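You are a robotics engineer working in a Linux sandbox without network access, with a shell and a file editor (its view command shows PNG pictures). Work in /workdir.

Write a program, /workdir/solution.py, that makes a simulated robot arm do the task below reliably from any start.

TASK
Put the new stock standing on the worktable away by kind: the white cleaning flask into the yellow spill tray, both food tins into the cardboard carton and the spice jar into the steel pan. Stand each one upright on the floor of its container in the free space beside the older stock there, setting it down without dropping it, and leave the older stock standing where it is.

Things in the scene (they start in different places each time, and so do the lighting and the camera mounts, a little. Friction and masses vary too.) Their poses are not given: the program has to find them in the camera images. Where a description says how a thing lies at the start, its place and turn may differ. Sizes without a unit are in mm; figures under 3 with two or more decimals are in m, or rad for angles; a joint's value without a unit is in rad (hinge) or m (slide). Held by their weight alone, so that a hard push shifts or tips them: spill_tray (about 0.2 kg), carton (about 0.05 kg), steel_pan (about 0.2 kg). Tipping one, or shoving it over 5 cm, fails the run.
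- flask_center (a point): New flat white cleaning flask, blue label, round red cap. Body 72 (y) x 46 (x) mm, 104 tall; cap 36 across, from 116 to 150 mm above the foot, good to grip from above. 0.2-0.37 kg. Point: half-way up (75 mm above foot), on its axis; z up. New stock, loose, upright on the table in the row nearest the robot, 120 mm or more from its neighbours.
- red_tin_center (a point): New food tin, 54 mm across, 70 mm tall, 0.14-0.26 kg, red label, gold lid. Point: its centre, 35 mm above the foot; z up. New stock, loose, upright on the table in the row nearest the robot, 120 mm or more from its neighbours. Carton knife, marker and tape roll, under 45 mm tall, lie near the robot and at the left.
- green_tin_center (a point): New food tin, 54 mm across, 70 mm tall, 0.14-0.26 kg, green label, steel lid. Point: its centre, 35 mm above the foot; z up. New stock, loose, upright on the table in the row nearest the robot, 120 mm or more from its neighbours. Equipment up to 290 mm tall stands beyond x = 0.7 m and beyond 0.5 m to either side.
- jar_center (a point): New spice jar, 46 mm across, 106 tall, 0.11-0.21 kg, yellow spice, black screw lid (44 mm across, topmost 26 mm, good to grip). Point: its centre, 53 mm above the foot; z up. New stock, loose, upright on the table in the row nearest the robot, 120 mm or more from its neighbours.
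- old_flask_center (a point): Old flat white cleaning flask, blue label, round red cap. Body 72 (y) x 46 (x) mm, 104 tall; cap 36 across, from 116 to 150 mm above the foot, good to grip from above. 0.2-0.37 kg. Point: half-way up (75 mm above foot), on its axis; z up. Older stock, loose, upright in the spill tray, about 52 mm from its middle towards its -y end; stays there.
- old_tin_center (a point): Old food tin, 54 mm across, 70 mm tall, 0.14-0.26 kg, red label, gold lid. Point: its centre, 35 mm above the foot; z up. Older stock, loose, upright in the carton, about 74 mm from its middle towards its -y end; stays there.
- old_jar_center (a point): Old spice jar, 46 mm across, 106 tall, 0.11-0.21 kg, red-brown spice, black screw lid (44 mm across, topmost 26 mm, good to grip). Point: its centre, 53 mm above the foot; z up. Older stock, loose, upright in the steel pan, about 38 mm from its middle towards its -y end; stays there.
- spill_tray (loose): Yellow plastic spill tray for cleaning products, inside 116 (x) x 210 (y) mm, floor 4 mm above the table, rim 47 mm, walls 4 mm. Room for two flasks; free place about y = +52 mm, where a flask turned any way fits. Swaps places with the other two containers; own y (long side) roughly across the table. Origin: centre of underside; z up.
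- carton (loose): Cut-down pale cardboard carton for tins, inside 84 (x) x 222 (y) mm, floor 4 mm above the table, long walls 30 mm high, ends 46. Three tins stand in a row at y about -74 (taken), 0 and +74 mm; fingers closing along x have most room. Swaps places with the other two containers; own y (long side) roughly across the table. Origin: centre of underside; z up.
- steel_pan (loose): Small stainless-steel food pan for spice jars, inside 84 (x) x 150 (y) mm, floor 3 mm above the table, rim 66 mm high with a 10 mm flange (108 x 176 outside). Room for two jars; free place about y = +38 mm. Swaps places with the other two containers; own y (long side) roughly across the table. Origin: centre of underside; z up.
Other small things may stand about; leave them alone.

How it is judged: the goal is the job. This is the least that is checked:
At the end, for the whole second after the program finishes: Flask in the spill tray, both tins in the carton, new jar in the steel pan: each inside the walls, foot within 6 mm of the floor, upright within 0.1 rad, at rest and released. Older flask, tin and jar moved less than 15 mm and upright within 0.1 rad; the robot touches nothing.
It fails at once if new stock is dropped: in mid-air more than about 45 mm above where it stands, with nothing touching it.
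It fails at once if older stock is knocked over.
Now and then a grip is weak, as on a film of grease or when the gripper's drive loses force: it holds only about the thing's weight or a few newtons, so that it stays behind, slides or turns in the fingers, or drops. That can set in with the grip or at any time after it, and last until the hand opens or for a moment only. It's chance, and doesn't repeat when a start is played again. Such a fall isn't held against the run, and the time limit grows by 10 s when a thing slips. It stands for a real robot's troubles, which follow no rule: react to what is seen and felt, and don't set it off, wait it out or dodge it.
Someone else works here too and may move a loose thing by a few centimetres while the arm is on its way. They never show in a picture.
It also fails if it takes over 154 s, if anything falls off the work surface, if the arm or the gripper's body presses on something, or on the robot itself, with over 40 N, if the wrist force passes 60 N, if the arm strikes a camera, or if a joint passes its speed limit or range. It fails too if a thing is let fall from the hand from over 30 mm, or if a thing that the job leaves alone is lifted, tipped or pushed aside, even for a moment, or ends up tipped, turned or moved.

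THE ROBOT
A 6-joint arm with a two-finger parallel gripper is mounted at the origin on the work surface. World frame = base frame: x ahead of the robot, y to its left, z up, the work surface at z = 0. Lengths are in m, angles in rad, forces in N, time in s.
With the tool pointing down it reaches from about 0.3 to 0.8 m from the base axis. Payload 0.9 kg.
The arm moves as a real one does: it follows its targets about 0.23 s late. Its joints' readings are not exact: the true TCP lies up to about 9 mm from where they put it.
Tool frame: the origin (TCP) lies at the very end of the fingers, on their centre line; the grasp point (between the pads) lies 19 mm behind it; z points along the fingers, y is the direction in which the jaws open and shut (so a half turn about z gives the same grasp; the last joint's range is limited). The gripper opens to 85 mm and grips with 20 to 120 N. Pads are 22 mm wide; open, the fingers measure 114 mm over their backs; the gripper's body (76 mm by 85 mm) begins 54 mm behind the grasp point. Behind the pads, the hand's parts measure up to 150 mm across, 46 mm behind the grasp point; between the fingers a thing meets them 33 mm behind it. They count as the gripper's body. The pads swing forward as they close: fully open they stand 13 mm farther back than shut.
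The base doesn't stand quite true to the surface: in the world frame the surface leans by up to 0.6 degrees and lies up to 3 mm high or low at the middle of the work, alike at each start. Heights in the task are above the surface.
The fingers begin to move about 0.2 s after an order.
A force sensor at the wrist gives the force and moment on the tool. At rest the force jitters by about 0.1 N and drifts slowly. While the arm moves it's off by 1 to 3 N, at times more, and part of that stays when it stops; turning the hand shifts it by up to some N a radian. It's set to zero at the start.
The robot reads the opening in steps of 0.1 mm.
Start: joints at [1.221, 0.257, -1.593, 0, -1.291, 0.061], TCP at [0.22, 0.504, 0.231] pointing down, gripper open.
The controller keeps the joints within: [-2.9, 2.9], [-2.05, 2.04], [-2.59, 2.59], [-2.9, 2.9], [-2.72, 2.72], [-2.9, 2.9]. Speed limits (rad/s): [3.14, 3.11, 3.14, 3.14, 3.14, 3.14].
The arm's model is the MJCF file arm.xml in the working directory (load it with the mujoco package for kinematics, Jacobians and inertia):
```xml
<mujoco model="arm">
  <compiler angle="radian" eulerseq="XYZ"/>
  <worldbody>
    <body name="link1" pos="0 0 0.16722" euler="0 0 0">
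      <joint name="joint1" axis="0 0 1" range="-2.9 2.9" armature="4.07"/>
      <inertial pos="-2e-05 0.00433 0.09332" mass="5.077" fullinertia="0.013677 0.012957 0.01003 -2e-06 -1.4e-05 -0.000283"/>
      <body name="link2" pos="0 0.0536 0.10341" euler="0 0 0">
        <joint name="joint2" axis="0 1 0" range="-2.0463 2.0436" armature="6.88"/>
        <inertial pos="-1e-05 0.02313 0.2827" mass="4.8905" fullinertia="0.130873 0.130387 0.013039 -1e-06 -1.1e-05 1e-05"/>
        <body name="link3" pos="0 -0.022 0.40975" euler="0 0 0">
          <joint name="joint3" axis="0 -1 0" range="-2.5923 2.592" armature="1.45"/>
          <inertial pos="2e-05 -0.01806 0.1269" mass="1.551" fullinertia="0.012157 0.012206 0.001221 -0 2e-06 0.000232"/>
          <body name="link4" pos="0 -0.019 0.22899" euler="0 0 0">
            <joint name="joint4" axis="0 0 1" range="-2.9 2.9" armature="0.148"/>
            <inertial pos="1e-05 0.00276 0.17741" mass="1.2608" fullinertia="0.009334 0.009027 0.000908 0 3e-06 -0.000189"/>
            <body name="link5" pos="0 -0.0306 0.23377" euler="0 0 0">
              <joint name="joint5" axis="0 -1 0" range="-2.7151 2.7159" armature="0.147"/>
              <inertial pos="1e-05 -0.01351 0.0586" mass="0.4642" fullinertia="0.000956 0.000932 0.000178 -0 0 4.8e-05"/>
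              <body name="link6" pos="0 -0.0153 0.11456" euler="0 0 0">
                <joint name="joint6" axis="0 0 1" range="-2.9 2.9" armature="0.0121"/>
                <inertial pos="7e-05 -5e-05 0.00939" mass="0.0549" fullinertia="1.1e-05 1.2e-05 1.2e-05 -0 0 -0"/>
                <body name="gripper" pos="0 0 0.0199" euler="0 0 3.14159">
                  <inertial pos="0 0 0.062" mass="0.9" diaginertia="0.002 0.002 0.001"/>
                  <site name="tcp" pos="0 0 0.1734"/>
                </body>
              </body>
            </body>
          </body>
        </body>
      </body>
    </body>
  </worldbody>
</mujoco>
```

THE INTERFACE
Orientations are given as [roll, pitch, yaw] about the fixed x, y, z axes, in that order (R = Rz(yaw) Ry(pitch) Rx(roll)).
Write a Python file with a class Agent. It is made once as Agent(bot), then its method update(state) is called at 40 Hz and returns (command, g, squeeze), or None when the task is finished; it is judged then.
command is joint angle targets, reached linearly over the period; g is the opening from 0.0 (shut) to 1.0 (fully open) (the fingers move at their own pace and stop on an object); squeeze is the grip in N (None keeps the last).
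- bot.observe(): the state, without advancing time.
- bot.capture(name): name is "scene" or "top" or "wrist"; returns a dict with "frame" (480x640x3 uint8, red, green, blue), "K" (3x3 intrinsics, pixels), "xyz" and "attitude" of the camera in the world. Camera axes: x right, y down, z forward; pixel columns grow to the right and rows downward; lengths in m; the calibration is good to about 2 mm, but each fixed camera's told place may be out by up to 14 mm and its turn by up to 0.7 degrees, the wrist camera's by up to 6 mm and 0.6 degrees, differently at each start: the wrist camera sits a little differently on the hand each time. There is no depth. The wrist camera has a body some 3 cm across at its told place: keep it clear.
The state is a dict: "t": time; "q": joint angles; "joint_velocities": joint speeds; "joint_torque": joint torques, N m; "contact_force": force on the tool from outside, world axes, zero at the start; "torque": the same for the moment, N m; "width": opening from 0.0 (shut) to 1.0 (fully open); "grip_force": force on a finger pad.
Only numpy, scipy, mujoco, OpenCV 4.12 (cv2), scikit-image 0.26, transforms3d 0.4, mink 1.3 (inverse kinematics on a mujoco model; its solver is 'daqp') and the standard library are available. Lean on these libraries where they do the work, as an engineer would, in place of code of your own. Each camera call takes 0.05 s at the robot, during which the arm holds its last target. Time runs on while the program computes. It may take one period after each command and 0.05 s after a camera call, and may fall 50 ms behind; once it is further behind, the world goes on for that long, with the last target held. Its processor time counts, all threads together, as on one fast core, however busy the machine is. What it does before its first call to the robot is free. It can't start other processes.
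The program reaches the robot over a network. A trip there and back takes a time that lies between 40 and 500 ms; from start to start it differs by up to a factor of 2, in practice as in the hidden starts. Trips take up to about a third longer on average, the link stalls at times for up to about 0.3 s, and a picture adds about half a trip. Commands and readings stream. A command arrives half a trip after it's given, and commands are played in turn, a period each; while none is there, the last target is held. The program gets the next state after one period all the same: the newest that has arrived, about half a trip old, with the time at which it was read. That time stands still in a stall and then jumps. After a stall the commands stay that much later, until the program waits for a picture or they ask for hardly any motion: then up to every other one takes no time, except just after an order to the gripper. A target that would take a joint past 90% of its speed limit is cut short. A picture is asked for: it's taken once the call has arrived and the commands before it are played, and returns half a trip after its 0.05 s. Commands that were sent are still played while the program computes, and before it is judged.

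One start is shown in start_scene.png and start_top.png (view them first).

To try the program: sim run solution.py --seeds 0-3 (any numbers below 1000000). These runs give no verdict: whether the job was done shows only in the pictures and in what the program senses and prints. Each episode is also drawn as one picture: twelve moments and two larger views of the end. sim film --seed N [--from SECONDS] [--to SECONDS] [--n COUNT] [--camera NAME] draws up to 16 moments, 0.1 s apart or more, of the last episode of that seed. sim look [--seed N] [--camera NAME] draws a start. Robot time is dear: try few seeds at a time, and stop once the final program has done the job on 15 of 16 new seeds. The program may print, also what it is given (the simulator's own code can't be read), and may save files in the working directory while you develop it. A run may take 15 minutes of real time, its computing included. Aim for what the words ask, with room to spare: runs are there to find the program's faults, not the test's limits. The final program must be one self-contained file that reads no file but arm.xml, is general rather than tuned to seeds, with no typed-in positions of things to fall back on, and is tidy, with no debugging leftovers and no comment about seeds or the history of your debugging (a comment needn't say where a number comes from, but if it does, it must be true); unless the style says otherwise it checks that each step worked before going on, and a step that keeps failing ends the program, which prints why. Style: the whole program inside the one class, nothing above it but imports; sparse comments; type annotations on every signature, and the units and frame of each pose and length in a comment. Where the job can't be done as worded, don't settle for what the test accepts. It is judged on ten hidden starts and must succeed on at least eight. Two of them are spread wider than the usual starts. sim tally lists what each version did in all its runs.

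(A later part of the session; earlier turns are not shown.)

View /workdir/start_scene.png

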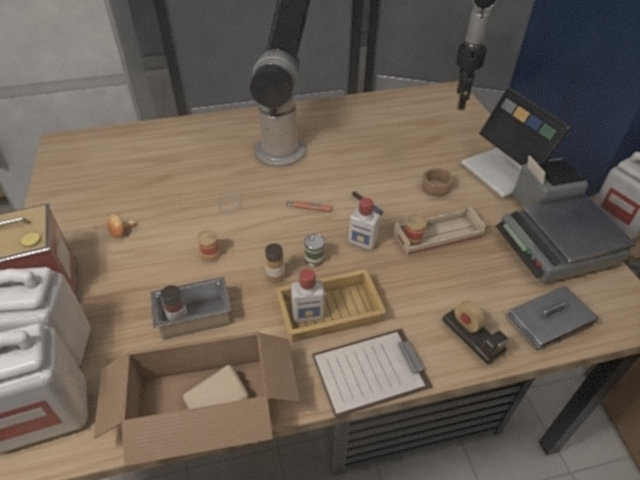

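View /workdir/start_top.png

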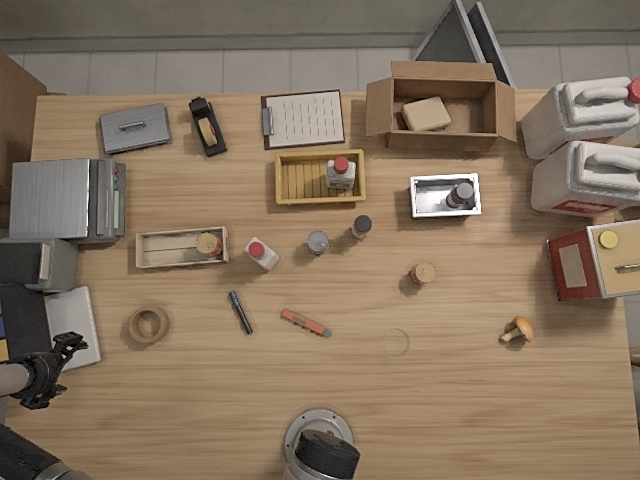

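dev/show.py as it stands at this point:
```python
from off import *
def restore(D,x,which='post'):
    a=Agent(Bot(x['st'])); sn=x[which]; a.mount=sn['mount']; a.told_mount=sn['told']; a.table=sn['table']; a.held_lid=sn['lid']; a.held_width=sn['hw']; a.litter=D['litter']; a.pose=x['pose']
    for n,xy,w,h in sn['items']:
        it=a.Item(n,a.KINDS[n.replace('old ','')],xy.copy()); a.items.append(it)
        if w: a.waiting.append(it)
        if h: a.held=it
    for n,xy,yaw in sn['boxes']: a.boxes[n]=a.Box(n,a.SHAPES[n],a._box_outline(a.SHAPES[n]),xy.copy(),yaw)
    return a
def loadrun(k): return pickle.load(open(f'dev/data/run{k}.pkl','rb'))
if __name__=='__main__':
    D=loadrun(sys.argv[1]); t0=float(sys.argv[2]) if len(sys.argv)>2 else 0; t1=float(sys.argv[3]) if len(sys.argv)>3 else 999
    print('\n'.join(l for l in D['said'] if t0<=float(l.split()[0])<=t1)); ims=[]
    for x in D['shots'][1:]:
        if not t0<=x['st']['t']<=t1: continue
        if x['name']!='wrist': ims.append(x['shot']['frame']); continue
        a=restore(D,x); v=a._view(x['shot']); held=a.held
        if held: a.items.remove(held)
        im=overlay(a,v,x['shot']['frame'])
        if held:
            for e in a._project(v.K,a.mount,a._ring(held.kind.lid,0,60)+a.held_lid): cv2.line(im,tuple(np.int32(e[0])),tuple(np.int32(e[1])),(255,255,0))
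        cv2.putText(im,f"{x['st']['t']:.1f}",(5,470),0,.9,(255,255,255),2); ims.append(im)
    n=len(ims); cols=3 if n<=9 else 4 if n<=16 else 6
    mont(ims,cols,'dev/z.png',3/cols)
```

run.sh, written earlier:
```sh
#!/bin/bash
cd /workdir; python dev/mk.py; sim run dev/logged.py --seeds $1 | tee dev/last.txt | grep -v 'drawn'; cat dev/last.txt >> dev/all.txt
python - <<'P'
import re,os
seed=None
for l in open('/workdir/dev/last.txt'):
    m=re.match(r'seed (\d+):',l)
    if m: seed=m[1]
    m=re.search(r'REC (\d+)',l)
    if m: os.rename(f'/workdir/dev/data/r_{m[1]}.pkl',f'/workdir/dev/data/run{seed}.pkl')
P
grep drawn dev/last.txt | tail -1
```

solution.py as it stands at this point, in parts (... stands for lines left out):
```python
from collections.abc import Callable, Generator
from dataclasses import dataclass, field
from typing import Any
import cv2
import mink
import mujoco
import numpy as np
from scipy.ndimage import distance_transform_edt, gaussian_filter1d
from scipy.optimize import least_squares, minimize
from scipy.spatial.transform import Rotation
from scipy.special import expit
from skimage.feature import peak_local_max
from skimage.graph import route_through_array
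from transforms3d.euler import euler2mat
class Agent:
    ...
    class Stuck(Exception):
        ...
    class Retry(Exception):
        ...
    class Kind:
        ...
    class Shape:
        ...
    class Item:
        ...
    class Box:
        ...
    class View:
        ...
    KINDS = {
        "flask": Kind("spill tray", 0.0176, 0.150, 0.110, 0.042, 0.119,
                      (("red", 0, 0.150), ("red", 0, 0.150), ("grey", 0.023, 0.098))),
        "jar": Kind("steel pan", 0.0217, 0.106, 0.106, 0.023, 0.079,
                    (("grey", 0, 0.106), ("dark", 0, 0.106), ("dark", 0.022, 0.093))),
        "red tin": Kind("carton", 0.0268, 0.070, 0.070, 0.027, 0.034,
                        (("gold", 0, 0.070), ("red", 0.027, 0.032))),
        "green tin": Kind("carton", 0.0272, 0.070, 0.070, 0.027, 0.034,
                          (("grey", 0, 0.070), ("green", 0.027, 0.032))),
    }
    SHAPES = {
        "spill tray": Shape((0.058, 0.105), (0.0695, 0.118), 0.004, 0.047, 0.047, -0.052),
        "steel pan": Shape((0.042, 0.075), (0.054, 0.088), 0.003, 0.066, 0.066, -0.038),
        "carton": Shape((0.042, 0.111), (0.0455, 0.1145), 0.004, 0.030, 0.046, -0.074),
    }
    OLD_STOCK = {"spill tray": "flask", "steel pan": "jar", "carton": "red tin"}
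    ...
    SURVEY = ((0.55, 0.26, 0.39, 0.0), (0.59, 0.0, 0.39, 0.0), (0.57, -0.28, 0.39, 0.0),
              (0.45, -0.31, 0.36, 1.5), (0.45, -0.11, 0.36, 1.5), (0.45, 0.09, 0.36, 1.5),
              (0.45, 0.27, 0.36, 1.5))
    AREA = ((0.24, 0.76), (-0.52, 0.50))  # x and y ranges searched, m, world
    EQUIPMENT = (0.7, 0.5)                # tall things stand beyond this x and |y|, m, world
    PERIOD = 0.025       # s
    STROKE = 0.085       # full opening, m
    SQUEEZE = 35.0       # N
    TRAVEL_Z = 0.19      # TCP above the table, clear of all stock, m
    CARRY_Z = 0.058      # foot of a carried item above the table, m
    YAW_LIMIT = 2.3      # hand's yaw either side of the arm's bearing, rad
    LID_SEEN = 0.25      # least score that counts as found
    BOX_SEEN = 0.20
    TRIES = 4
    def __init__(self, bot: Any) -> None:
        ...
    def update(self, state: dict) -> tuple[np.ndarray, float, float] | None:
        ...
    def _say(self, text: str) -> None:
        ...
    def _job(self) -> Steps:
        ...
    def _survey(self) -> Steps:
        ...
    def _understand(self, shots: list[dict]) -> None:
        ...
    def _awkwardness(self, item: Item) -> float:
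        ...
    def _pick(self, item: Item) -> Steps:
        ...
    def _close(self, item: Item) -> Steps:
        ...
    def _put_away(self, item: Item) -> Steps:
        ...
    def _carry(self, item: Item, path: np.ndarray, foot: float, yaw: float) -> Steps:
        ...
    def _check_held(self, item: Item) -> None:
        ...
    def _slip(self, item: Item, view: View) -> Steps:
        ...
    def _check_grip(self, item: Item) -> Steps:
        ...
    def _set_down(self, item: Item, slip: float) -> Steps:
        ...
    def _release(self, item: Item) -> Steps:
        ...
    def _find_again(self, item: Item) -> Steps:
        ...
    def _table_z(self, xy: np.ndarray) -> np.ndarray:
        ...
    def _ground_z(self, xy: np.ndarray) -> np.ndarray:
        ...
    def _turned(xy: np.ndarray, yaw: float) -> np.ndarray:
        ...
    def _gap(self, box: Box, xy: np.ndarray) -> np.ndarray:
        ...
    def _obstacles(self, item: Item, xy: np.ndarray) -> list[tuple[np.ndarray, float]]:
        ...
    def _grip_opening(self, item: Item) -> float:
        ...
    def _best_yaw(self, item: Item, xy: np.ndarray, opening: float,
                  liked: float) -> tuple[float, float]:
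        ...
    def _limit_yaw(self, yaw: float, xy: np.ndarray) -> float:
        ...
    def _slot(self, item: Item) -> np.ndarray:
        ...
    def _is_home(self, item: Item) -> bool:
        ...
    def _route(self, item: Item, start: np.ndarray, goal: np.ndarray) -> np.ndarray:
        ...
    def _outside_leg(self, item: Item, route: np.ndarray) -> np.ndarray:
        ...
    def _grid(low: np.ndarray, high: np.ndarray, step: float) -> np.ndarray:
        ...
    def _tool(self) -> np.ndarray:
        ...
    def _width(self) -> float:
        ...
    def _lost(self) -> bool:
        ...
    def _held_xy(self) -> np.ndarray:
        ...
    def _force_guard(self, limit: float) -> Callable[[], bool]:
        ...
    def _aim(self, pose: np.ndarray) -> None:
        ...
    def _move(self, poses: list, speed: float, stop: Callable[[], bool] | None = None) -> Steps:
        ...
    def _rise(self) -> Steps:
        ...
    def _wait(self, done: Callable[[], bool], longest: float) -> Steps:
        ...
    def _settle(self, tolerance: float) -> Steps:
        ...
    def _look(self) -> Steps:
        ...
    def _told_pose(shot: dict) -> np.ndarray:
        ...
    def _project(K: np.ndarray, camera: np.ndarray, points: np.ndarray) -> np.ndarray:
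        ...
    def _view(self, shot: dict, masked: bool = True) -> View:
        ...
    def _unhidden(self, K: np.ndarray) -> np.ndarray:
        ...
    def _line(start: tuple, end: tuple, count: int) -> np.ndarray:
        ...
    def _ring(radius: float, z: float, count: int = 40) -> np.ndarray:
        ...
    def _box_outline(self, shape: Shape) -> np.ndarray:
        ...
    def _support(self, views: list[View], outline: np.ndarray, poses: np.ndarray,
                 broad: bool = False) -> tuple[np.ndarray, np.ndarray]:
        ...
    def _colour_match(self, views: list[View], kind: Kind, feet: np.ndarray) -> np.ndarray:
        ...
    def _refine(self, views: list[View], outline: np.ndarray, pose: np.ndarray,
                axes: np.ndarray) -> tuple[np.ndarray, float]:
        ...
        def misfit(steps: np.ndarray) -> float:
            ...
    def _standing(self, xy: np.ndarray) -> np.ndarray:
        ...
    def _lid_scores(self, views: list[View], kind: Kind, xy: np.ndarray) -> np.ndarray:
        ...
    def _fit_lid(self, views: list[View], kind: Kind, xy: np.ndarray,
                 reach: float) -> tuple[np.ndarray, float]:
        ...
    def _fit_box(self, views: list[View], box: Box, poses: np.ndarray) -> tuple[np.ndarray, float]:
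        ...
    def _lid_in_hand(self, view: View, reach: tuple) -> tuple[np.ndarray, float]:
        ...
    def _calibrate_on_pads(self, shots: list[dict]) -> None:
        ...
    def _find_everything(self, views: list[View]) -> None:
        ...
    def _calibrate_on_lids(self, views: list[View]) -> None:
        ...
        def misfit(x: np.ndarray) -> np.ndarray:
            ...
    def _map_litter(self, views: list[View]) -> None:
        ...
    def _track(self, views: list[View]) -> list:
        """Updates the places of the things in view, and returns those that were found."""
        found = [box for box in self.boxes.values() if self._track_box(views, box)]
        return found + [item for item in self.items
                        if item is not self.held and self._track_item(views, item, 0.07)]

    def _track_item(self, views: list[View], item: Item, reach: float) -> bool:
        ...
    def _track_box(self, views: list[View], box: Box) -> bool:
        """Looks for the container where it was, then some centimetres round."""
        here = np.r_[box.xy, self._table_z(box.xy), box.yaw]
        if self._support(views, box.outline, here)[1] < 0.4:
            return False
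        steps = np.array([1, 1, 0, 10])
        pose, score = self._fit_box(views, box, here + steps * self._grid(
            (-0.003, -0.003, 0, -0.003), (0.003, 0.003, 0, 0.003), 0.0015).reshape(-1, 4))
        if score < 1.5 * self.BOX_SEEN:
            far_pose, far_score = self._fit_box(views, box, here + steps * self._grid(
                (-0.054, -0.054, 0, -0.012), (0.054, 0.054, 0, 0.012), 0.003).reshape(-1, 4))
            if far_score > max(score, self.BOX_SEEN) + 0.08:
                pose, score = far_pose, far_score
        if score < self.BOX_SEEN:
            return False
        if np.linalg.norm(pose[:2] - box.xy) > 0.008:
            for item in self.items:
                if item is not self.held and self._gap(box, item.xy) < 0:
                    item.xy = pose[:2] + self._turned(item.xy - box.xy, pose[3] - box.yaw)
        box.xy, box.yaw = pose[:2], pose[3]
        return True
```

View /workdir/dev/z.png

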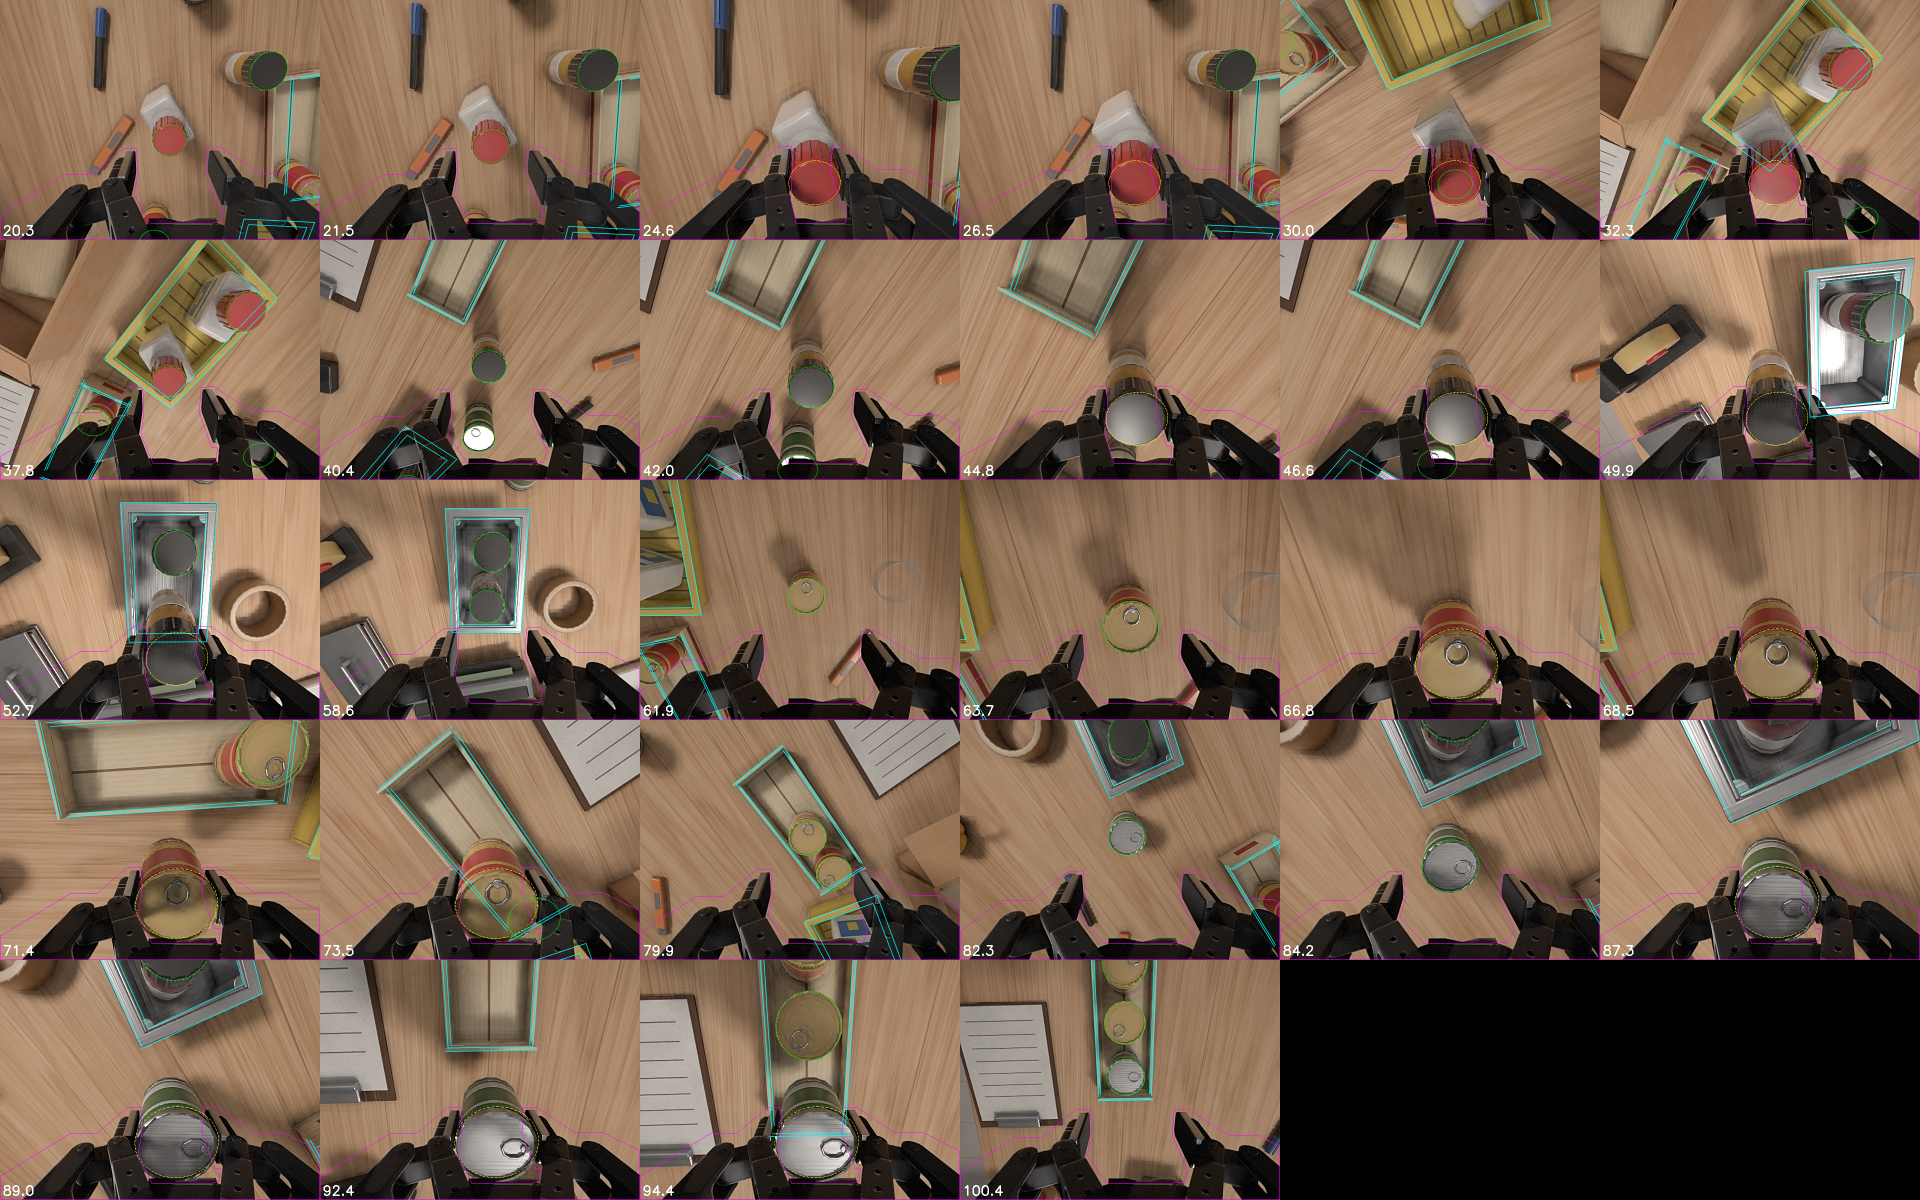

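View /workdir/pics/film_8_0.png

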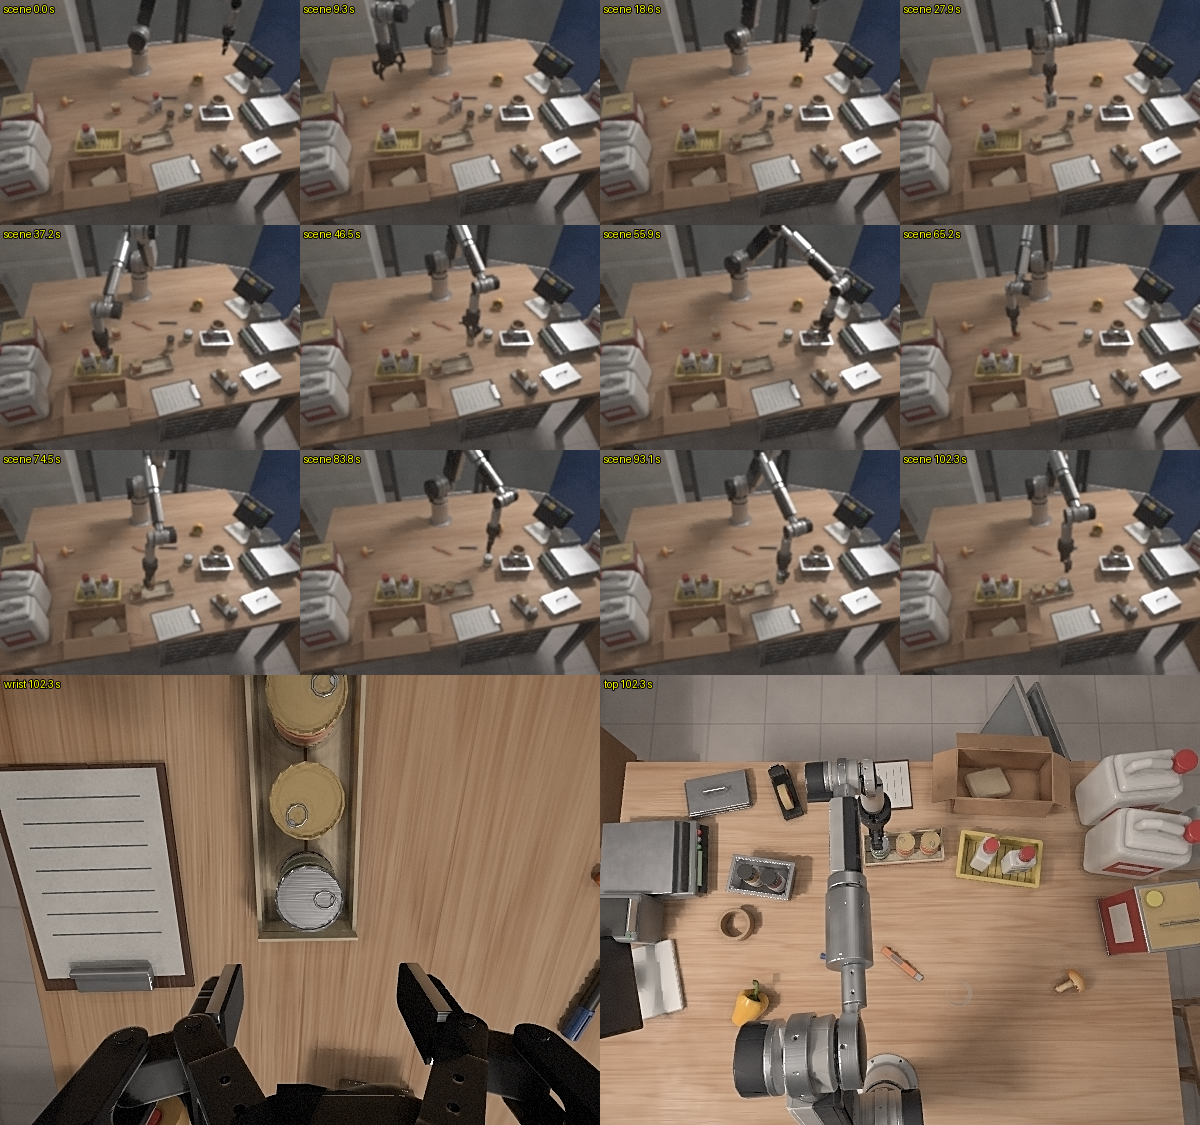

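```bash
cd /workdir; cat > dev/trace.py <<'E'
from show import *
D=loadrun(sys.argv[1]); t0,t1=map(float,sys.argv[2:4]); step=int(sys.argv[4]) if len(sys.argv)>4 else 2
a=Agent(Bot(D['log'][0][0]))
for st,p,o in D['log'][::step]:
    if t0<=st['t']<=t1:
        a.state=st; print(f"{st['t']:.2f}",'cmd',p[:3]*1000,'at',a._tool()[:3,3]*1000,'F',st['contact_force'],'M',(st['torque']*100),f"o {o*1000:.0f} w {st['width']*85:.1f} gf {st['grip_force']:.1f}")
E
python dev/trace.py 0 32.8 36.6 3; python dev/trace.py 0 65.5 67.5 3
cat > dev/boxes.py <<'E'
from show import *
for k in sys.argv[1:]:
  D=loadrun(k)
  for x in D['shots'][8:]:
    a=restore(D,x); v=a._view(x['shot']); ref=restore(D,D['shots'][7])
    for n,box in ref.boxes.items():
        here=np.r_[box.xy,a._table_z(box.xy),box.yaw]; seen=a._support([v],box.outline,here)[1][0]
        if seen<.3: continue
        steps=np.array([1,1,0,10])
        p,s=a._fit_box([v],box,here+steps*a._grid((-.003,-.003,0,-.003),(.003,.003,0,.003),.0015).reshape(-1,4))
        p2,s2=a._fit_box([v],box,here+steps*a._grid((-.054,-.054,0,-.012),(.054,.054,0,.012),.003).reshape(-1,4))
        print(k,f"{x['st']['t']:.1f} {n:10s} seen {seen:.2f} near {s:.2f}",(p-here)[[0,1,3]]*1000,f"far {s2:.2f}",(p2-here)[[0,1,3]]*1000,a.held.name if a.held else '')
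E
python dev/boxes.py 0
```

```text
32.96 cmd [ 635.3 -272.1  175.7] at [ 635.  -271.7  175.7] F [  3.1 -11.5  -2.3] M [-40.5 -10.4 -11.1] o 0 w 35.0 gf 35.1
33.01 cmd [ 636.4 -273.5  175.7] at [ 635.  -271.7  175.7] F [  2.7 -11.5  -2. ] M [-40.2 -10.8 -11. ] o 0 w 35.0 gf 35.1
33.08 cmd [ 636.6 -273.8  175.7] at [ 635.  -271.7  175.7] F [  3.1 -11.4  -1.9] M [-40.2  -9.7 -11.3] o 0 w 35.0 gf 35.1
33.14 cmd [ 636.6 -273.8  175.5] at [ 635.  -271.7  175.7] F [  3.  -11.3  -2. ] M [-40.   -9.8 -11.4] o 0 w 35.0 gf 35.1
33.23 cmd [ 636.6 -273.8  173.3] at [ 635.  -271.7  175.7] F [  3.  -11.4  -1.7] M [-40.2  -9.5 -11.5] o 0 w 35.0 gf 35.1
33.30 cmd [ 636.6 -273.8  169. ] at [ 635.2 -271.7  175.8] F [  3.2 -11.1  -2.1] M [-40.6 -10.3 -11.1] o 0 w 35.0 gf 35.1
33.41 cmd [ 636.6 -273.8  164.5] at [ 635.9 -272.   175.8] F [  3.5 -11.2  -2.1] M [-39.4 -12.  -10.7] o 0 w 35.0 gf 35.1
33.48 cmd [ 636.6 -273.8  160. ] at [ 636.4 -272.2  175.7] F [  3.3 -10.7  -2.2] M [-39.3 -10.3 -11. ] o 0 w 35.0 gf 35.1
33.54 cmd [ 636.6 -273.8  155.5] at [ 636.7 -272.3  175.5] F [  3.  -11.1  -2.2] M [-39.2 -10.7 -10.7] o 0 w 35.0 gf 35.1
33.62 cmd [ 636.6 -273.8  151. ] at [ 636.6 -272.2  174.8] F [  3.6 -10.8  -2.5] M [-39.7 -11.4 -10.8] o 0 w 35.0 gf 35.1
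33.71 cmd [ 636.6 -273.8  146.5] at [ 637.1 -272.4  173.3] F [  3.3 -10.9  -2. ] M [-38.2  -9.2 -10.7] o 0 w 35.0 gf 35.1
33.78 cmd [ 636.6 -273.8  142. ] at [ 638.4 -272.9  171.1] F [  4.  -11.8  -1.4] M [-40.6 -14.3 -10.6] o 0 w 35.0 gf 35.1
33.84 cmd [ 636.6 -273.8  137.5] at [ 638.3 -272.9  168.1] F [  4.4 -11.4  -1.6] M [-39.8 -12.3 -11. ] o 0 w 35.0 gf 35.1
33.93 cmd [ 636.6 -273.8  133. ] at [ 637.7 -272.8  162.5] F [  3.8 -11.6  -2.1] M [-39.9 -11.4 -11.3] o 0 w 35.0 gf 35.1
34.01 cmd [ 636.6 -273.8  128.7] at [ 637.4 -273.   157.9] F [  3.4 -11.2  -1.1] M [-38.5 -10.7 -11.1] o 0 w 35.0 gf 35.1
34.07 cmd [ 636.6 -273.8  126.8] at [ 637.2 -273.2  154.4] F [  3.4 -11.2  -2.5] M [-38.8 -11.6 -11.3] o 0 w 35.0 gf 35.1
34.14 cmd [ 636.6 -273.8  126.7] at [ 637.  -273.4  149.9] F [  3.7 -11.5  -2. ] M [-39.  -11.3 -10.6] o 0 w 35.0 gf 35.1
34.19 cmd [ 636.6 -273.8  126.7] at [ 636.9 -273.5  146.9] F [  3.  -11.8  -3. ] M [-40.6 -10.4 -10.6] o 0 w 35.0 gf 35.1
34.29 cmd [ 636.6 -273.8  126.7] at [ 636.8 -273.7  141.1] F [  3.3 -11.2  -2.3] M [-39.1 -11.7 -11.8] o 0 w 35.0 gf 35.1
34.38 cmd [ 636.6 -273.8  126.7] at [ 636.7 -273.7  135.9] F [  2.7 -11.5  -2. ] M [-39.7 -10.9 -11.2] o 0 w 35.0 gf 35.1
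34.39 cmd [ 636.6 -273.8  126.7] at [ 636.7 -273.7  135.5] F [  2.7 -11.6  -2.8] M [-40.2 -11.9 -11.1] o 0 w 35.0 gf 35.1
34.39 cmd [ 636.6 -273.8  126.7] at [ 636.7 -273.7  135.5] F [  2.7 -11.6  -2.8] M [-40.2 -11.9 -11.1] o 0 w 35.0 gf 35.1
34.56 cmd [ 636.6 -273.8  126.7] at [ 636.5 -273.7  129.4] F [  2.6 -10.8  -2.1] M [-39.5 -11.2 -11.1] o 0 w 35.0 gf 35.1
34.62 cmd [ 636.6 -273.8  126.7] at [ 636.6 -273.7  128.5] F [  3.2 -11.   -2.1] M [-39.1 -12.4 -11.1] o 0 w 35.0 gf 35.1
34.72 cmd [ 636.6 -273.8  126.5] at [ 636.7 -273.8  127.8] F [  3.4 -10.9  -1.7] M [-38.  -11.9 -10.9] o 0 w 35.0 gf 35.1
34.83 cmd [ 636.6 -273.8  126. ] at [ 636.7 -273.8  127.3] F [  3.4 -11.   -1.9] M [-39.  -11.8 -10.1] o 0 w 35.0 gf 35.1
34.91 cmd [ 636.6 -273.8  125.5] at [ 636.7 -273.8  127.1] F [  3.4 -11.1  -2. ] M [-39.3 -12.3 -11.3] o 0 w 35.0 gf 35.1
34.98 cmd [ 636.6 -273.8  125. ] at [ 636.7 -273.8  127. ] F [  3.5 -11.2  -2.2] M [-39.6 -12.2 -11.2] o 0 w 35.0 gf 35.1
35.02 cmd [ 636.6 -273.8  124.5] at [ 636.7 -273.8  126.9] F [  3.6 -11.   -2.3] M [-38.3 -12.5 -11.1] o 0 w 35.0 gf 35.1
35.13 cmd [ 636.6 -273.8  123.9] at [ 636.7 -273.8  126.7] F [  3.8 -11.1  -2.3] M [-39.2 -12.  -11.3] o 0 w 35.0 gf 35.1
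35.15 cmd [ 636.6 -273.8  123.4] at [ 636.7 -273.8  126.7] F [  3.6 -11.3  -2.4] M [-39.4 -11.  -11. ] o 0 w 35.0 gf 35.1
35.28 cmd [ 636.6 -273.8  122.9] at [ 636.7 -273.7  126.1] F [  3.  -11.   -2.1] M [-39.2 -11.  -11. ] o 0 w 35.0 gf 35.1
35.34 cmd [ 636.6 -273.8  122.4] at [ 636.6 -273.7  125.8] F [  3.4 -11.2  -1.8] M [-39.6 -11.4 -10.9] o 0 w 35.0 gf 35.1
35.42 cmd [ 636.6 -273.8  121.8] at [ 636.6 -273.7  125.3] F [  3.4 -11.7  -2.3] M [-40.7 -10.8 -11.3] o 0 w 35.0 gf 35.1
35.48 cmd [ 636.6 -273.8  121.3] at [ 636.6 -273.7  125. ] F [  2.9 -11.4  -2.3] M [-40.7 -10.9 -11.9] o 0 w 35.0 gf 35.1
35.55 cmd [ 636.6 -273.8  120.8] at [ 636.6 -273.7  124.5] F [  3.3 -11.5  -2.1] M [-40.3 -10.3 -11.4] o 0 w 35.0 gf 35.1
35.65 cmd [ 636.6 -273.8  120.3] at [ 636.6 -273.7  123.8] F [  3.4 -11.3  -2.4] M [-40.3 -11.5 -11.4] o 0 w 35.0 gf 35.1
35.73 cmd [ 636.6 -273.8  119.7] at [ 636.6 -273.7  123.3] F [  3.2 -11.1  -1.9] M [-39.1 -10.7 -10.6] o 0 w 35.0 gf 35.1
35.81 cmd [ 636.6 -273.8  119.2] at [ 636.6 -273.7  122.8] F [  3.3 -10.9  -2.2] M [-39.   -9.5 -10.8] o 0 w 35.0 gf 35.1
35.89 cmd [ 636.6 -273.8  118.7] at [ 636.6 -273.7  122.3] F [  3.  -11.3  -1.9] M [-39.9 -10.  -11.5] o 0 w 35.0 gf 35.1
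35.97 cmd [ 636.6 -273.8  118.2] at [ 636.6 -273.7  121.8] F [  3.3 -11.3  -1.8] M [-39.6 -10.7 -11.5] o 0 w 35.0 gf 35.1
36.03 cmd [ 636.6 -273.8  117.6] at [ 636.6 -273.7  121.3] F [  3.3 -11.2  -1.3] M [-38.7 -13.  -11.4] o 0 w 35.0 gf 35.1
36.12 cmd [ 636.6 -273.8  121.3] at [ 636.7 -273.8  121.2] F [  2.8 -10.9   1.5] M [-38.9  -0.3 -12. ] o 49 w 35.0 gf 35.4
36.19 cmd [ 636.6 -273.8  121.3] at [ 637.  -273.9  121.2] F [  2.7 -10.    4.8] M [-29.8   6.9 -12.7] o 49 w 35.0 gf 35.7
36.24 cmd [ 636.6 -273.8  121.3] at [ 637.  -273.9  121.1] F [  2.3 -10.1   6. ] M [-27.6  13.1 -13.3] o 49 w 35.0 gf 35.8
36.33 cmd [ 636.6 -273.8  121.3] at [ 637.3 -274.   121.1] F [ 1.7 -9.6  8.9] M [-25.8  29.2 -13.8] o 49 w 35.0 gf 36.1
36.38 cmd [ 636.6 -273.8  121.3] at [ 637.4 -274.   121.1] F [ 1.4 -9.8  9.3] M [-27.7  32.4 -14.3] o 49 w 35.0 gf 36.2
36.46 cmd [ 636.6 -273.8  121.3] at [ 637.4 -274.   121.1] F [ 1.5 -9.8  9.5] M [-27.8  33.3 -14.5] o 49 w 35.0 gf 36.2
36.56 cmd [ 636.6 -273.8  121.3] at [ 637.3 -274.   120.9] F [  3.9 -11.4  -0.1] M [-40.3 -13.7 -10.9] o 49 w 36.4 gf 0.0
65.53 cmd [ 404.7 -207.8   31.9] at [ 404.7 -208.    45.3] F [ -0.1 -13.5   0.4] M [-46.1   3.  -11.6] o 78 w 77.5 gf 0.0
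65.57 cmd [ 404.7 -207.8   31.9] at [ 404.7 -207.9   42.9] F [ -0.7 -13.3   0.7] M [-45.5   2.3 -11.7] o 78 w 77.5 gf 0.0
65.57 cmd [ 404.7 -207.8   31.9] at [ 404.7 -207.9   42.9] F [ -0.7 -13.3   0.7] M [-45.5   2.3 -11.7] o 78 w 77.5 gf 0.0
65.72 cmd [ 404.7 -207.8   31.9] at [ 404.5 -207.7   35.8] F [ -0.6 -13.1   0. ] M [-46.5   3.  -11.8] o 78 w 77.5 gf 0.0
65.82 cmd [ 404.7 -207.8   31.9] at [ 404.6 -207.7   33.9] F [ -0.8 -13.3   0.5] M [-47.7   2.8 -11.7] o 78 w 77.5 gf 0.0
65.88 cmd [ 404.7 -207.8   31.9] at [ 404.7 -207.8   33.2] F [ -0.6 -13.4  -0. ] M [-47.8   1.9 -11.9] o 78 w 77.5 gf 0.0
65.97 cmd [ 404.7 -207.8   31.9] at [ 404.8 -207.8   32.8] F [ -0.6 -13.1  -0.2] M [-46.4   1.9 -11.8] o 0 w 77.5 gf 0.0
66.03 cmd [ 404.7 -207.8   31.9] at [ 404.8 -207.8   32.5] F [ -0.4 -13.1  -0.4] M [-46.2   2.  -10.7] o 0 w 77.5 gf 0.0
66.12 cmd [ 404.7 -207.8   31.9] at [ 404.8 -207.8   32.3] F [ -0.4 -13.3  -0.4] M [-46.    1.8 -11.4] o 0 w 77.5 gf 0.0
66.21 cmd [ 404.7 -207.8   31.9] at [ 404.8 -207.8   32.1] F [ -0.7 -13.5  -0.2] M [-46.2   1.4 -11.1] o 0 w 77.5 gf 0.0
66.27 cmd [ 404.7 -207.8   31.9] at [ 404.8 -207.8   32.1] F [ -0.7 -13.3  -0. ] M [-46.4   1.4 -11.9] o 0 w 77.5 gf 0.0
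66.34 cmd [ 404.7 -207.8   31.9] at [ 404.8 -207.8   32. ] F [ -0.5 -13.1   0. ] M [-46.    1.3 -11.4] o 0 w 77.5 gf 0.0
66.39 cmd [ 404.7 -207.8   31.9] at [ 404.8 -207.8   32. ] F [ -0.5 -13.1   0. ] M [-46.7   1.9 -11.5] o 0 w 77.5 gf 0.0
66.46 cmd [ 404.7 -207.8   31.9] at [ 404.7 -207.8   32. ] F [ -0.7 -13.3   0.1] M [-46.5   1.6 -11.7] o 0 w 69.6 gf 0.0
66.55 cmd [ 404.7 -207.8   31.9] at [ 404.7 -207.8   31.9] F [ -0.4 -13.2  -0. ] M [-46.8   1.5 -11.5] o 0 w 56.5 gf 0.0
66.60 cmd [ 404.7 -207.8   31.9] at [ 405.  -207.9   32.1] F [  0.1 -12.7  16. ] M [-28.3  18.9 -11. ] o 0 w 53.1 gf 37.2
66.71 cmd [ 404.7 -207.8   31.9] at [ 405.  -207.9   32.1] F [ -0.3 -13.3  14.5] M [-40.4  17.9 -11.2] o 0 w 53.1 gf 36.9
67.20 cmd [ 404.7 -207.8   31.9] at [ 405.  -207.9   32.1] F [ -0.2 -13.2  14.3] M [-40.5  17.7 -12.3] o 0 w 53.1 gf 36.9
67.28 cmd [ 404.7 -207.8   33.1] at [ 405.  -207.9   32.1] F [ -0.1 -13.3  14.2] M [-40.8  17.8 -11.7] o 0 w 53.1 gf 36.9
67.33 cmd [ 404.7 -207.8   37.9] at [ 405.  -207.9   32.1] F [ -0.2 -13.   14.3] M [-40.8  18.6 -11.3] o 0 w 53.1 gf 36.9
67.39 cmd [ 404.7 -207.8   43.9] at [ 405.  -207.9   32.1] F [  0.  -13.1  14.2] M [-40.6  18.1 -11.5] o 0 w 53.1 gf 36.9
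67.44 cmd [ 404.7 -207.8   49.9] at [ 405.  -207.9   32.1] F [  0.1 -13.1  14.3] M [-40.5  18.1 -11.6] o 0 w 53.1 gf 36.9
0 20.3 carton     seen 0.43 near 0.26 [ 2.4  2.3 39.5] far 0.41 [27.8  2.8 -0.9] 
0 21.5 carton     seen 0.32 near 0.31 [ 0.8  1.1 -5. ] far 0.34 [-12.5   8.1  15.6] 
0 26.5 carton     seen 0.32 near 0.33 [ 1.   1.3 -0.1] far 0.39 [27.1  3.2 -0.4] flask
0 30.0 spill tray seen 0.52 near 0.45 [-0.6  0.8  0. ] far 0.45 [-0.6  0.8  0.8] flask
0 30.0 carton     seen 0.47 near 0.41 [-0.7 -0.1  0.9] far 0.41 [-0.6 -0.  -0.4] flask
0 32.3 spill tray seen 0.94 near 0.32 [ 0.4 -1.8  4.1] far 0.32 [ 0.4 -1.8  3.6] flask
0 37.8 spill tray seen 0.96 near 0.41 [ 0.5 -0.1  6.2] far 0.41 [ 0.5 -0.1  6.2] 
0 40.4 carton     seen 0.47 near 0.50 [-0.3  1.4 -6. ] far 0.49 [-0.3  1.4 -4.4] 
0 42.0 carton     seen 0.43 near 0.46 [-1.1  1.8  4.2] far 0.42 [ 2.9  2.2 11.5] 
0 44.8 carton     seen 0.38 near 0.41 [-1.1  2.4  1.9] far 0.40 [2.9 2.7 3.4] jar
0 46.6 carton     seen 0.43 near 0.44 [-1.1  1.7 -2.9] far 0.42 [3.5 2.2 1.7] jar
0 49.9 steel pan  seen 0.84 near 0.50 [-3.5 -1.7 -1.6] far 0.50 [-3.5 -1.6 -2.9] jar
0 52.7 steel pan  seen 0.89 near 0.45 [-1.7 -1.8 -0.5] far 0.44 [-1.8 -2.  -2.9] jar
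0 58.6 steel pan  seen 0.98 near 0.50 [-1.7 -1.5  1.9] far 0.49 [-1.9 -1.5 -0. ] 
0 61.9 spill tray seen 0.40 near 0.47 [2.2 0.2 6.4] far 0.47 [2.2 0.  5.9] 
0 61.9 carton     seen 0.31 near 0.27 [  3.9  -1.  -21.9] far 0.31 [-22.   -2.7  85.4] 
0 71.4 carton     seen 0.72 near 0.38 [-1.8  3.1 -0.4] far 0.33 [-0.4  3.2 23.1] red tin
0 73.5 carton     seen 0.82 near 0.36 [-1.5  2.5  3.2] far 0.36 [-1.3  2.5  3.5] red tin
0 79.9 carton     seen 0.95 near 0.50 [-1.7  1.8  1.7] far 0.49 [-1.7  1.8  1.7] 
0 82.3 steel pan  seen 0.47 near 0.48 [-1.2 -0.1 10.4] far 0.47 [-1.3 -0.1 10.7] 
0 82.3 carton     seen 0.34 near 0.30 [-1.7  1.2 18.9] far 0.27 [ 0.6  2.2 39.5] 
0 84.2 steel pan  seen 0.36 near 0.41 [-2.5 -0.2 -5.7] far 0.41 [-2.5 -0.2 -5.7] 
0 87.3 steel pan  seen 0.30 near 0.42 [-2.8 -0.2 -0.1] far 0.42 [-2.8 -0.2 -0.1] green tin
0 89.0 steel pan  seen 0.35 near 0.41 [-3.1 -0.   3.5] far 0.41 [-3.1 -0.   3.5] green tin
0 92.4 carton     seen 0.40 near 0.37 [-2.9  1.6 -1.9] far 0.37 [-2.9  1.7 -2. ] green tin
0 94.4 carton     seen 0.61 near 0.31 [-2.9  1.4 -1.6] far 0.35 [ -0.7 -28.9  -1.9] green tin
0 100.4 carton     seen 0.75 near 0.54 [-1.2  1.3 -0.3] far 0.54 [-1.2  1.3  0.2]
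```

```bash
cd /workdir; python - <<'E'
s=open('solution.py').read()
s=s.replace("""        found = [box for box in self.boxes.values() if self._track_box(views, box)]
""","""        found = [box for box in self.boxes.values()
                 if self.held and self.held.kind.home == box.name and self._track_box(views, box)]
""")
s=s.replace("if score < 1.5 * self.BOX_SEEN:","if score < 1.25 * self.BOX_SEEN:")
s=s.replace("here)[1] < 0.4:\n            return False","here)[1] < 0.3:\n            return False")
open('solution.py','w').write(s)
E
dev/run.sh 1-6
```

```text
seed 1: ran (64.59 s, 1.89 s of it while the program computed)
  peaks (forces smoothed over 0.04 s; joint_speed as a share of its limit): {'wrist_N': 10.11, 'joint_speed': 0.44}
  printed:
      34.3 s  flask stands in the spill tray
      53.4 s  jar stands in the steel pan
      56.9 s  red tin: not seen where it was
      62.8 s  giving up: the red tin is not standing anywhere near
    REC 532073
seed 2: ran (115.67 s, 2.07 s of it while the program computed)
  peaks (forces smoothed over 0.04 s; joint_speed as a share of its limit): {'wrist_N': 16.47, 'joint_speed': 0.44}; upsets: ['flask was moved 19 mm at 39.4 s']
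  printed:
      37.5 s  jar stands in the steel pan
      55.1 s  flask: slid 6 mm in the fingers
      76.5 s  flask stands in the spill tray
      96.2 s  red tin stands in the carton
     113.8 s  green tin stands in the carton
    REC 346608
seed 3: ran (124.96 s, 2.15 s of it while the program computed)
  peaks (forces smoothed over 0.04 s; joint_speed as a share of its limit): {'wrist_N': 18.81, 'joint_speed': 0.44}; upsets: ['flask was moved 25 mm at 19.3 s']
  printed:
      38.0 s  flask stands in the spill tray
      61.0 s  jar stands in the steel pan
      81.5 s  red tin stands in the carton
      99.0 s  green tin: slid 4 mm in the fingers
     123.1 s  green tin stands in the carton
    REC 621371
seed 4: ran (90.32 s, 2.08 s of it while the program computed)
  peaks (forces smoothed over 0.04 s; joint_speed as a share of its limit): {'wrist_N': 18.15, 'joint_speed': 0.47}
  printed:
      33.4 s  flask stands in the spill tray
      52.8 s  jar stands in the steel pan
      70.7 s  red tin stands in the carton
      88.5 s  green tin stands in the carton
    REC 554488
seed 5: ran (107.04 s, 2.06 s of it while the program computed)
  peaks (forces smoothed over 0.04 s; joint_speed as a share of its limit): {'wrist_N': 14.36, 'joint_speed': 0.44}
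  printed:
      35.3 s  flask stands in the spill tray
      55.0 s  jar stands in the steel pan
      59.0 s  red tin: not seen where it was
      82.5 s  red tin stands in the carton
     105.2 s  green tin stands in the carton
    REC 272827
seed 6: ran (116.22 s, 2.03 s of it while the program computed)
  peaks (forces smoothed over 0.04 s; joint_speed as a share of its limit): {'wrist_N': 20.24, 'joint_speed': 0.44}
  printed:
      29.9 s  flask: slid 15 mm in the fingers
      54.1 s  flask stands in the spill tray
      73.8 s  jar stands in the steel pan
      95.2 s  red tin stands in the carton
     114.3 s  green tin stands in the carton
    REC 656997
6 run
seed 6 drawn, picture: /workdir/pics/film_14_6.png
```

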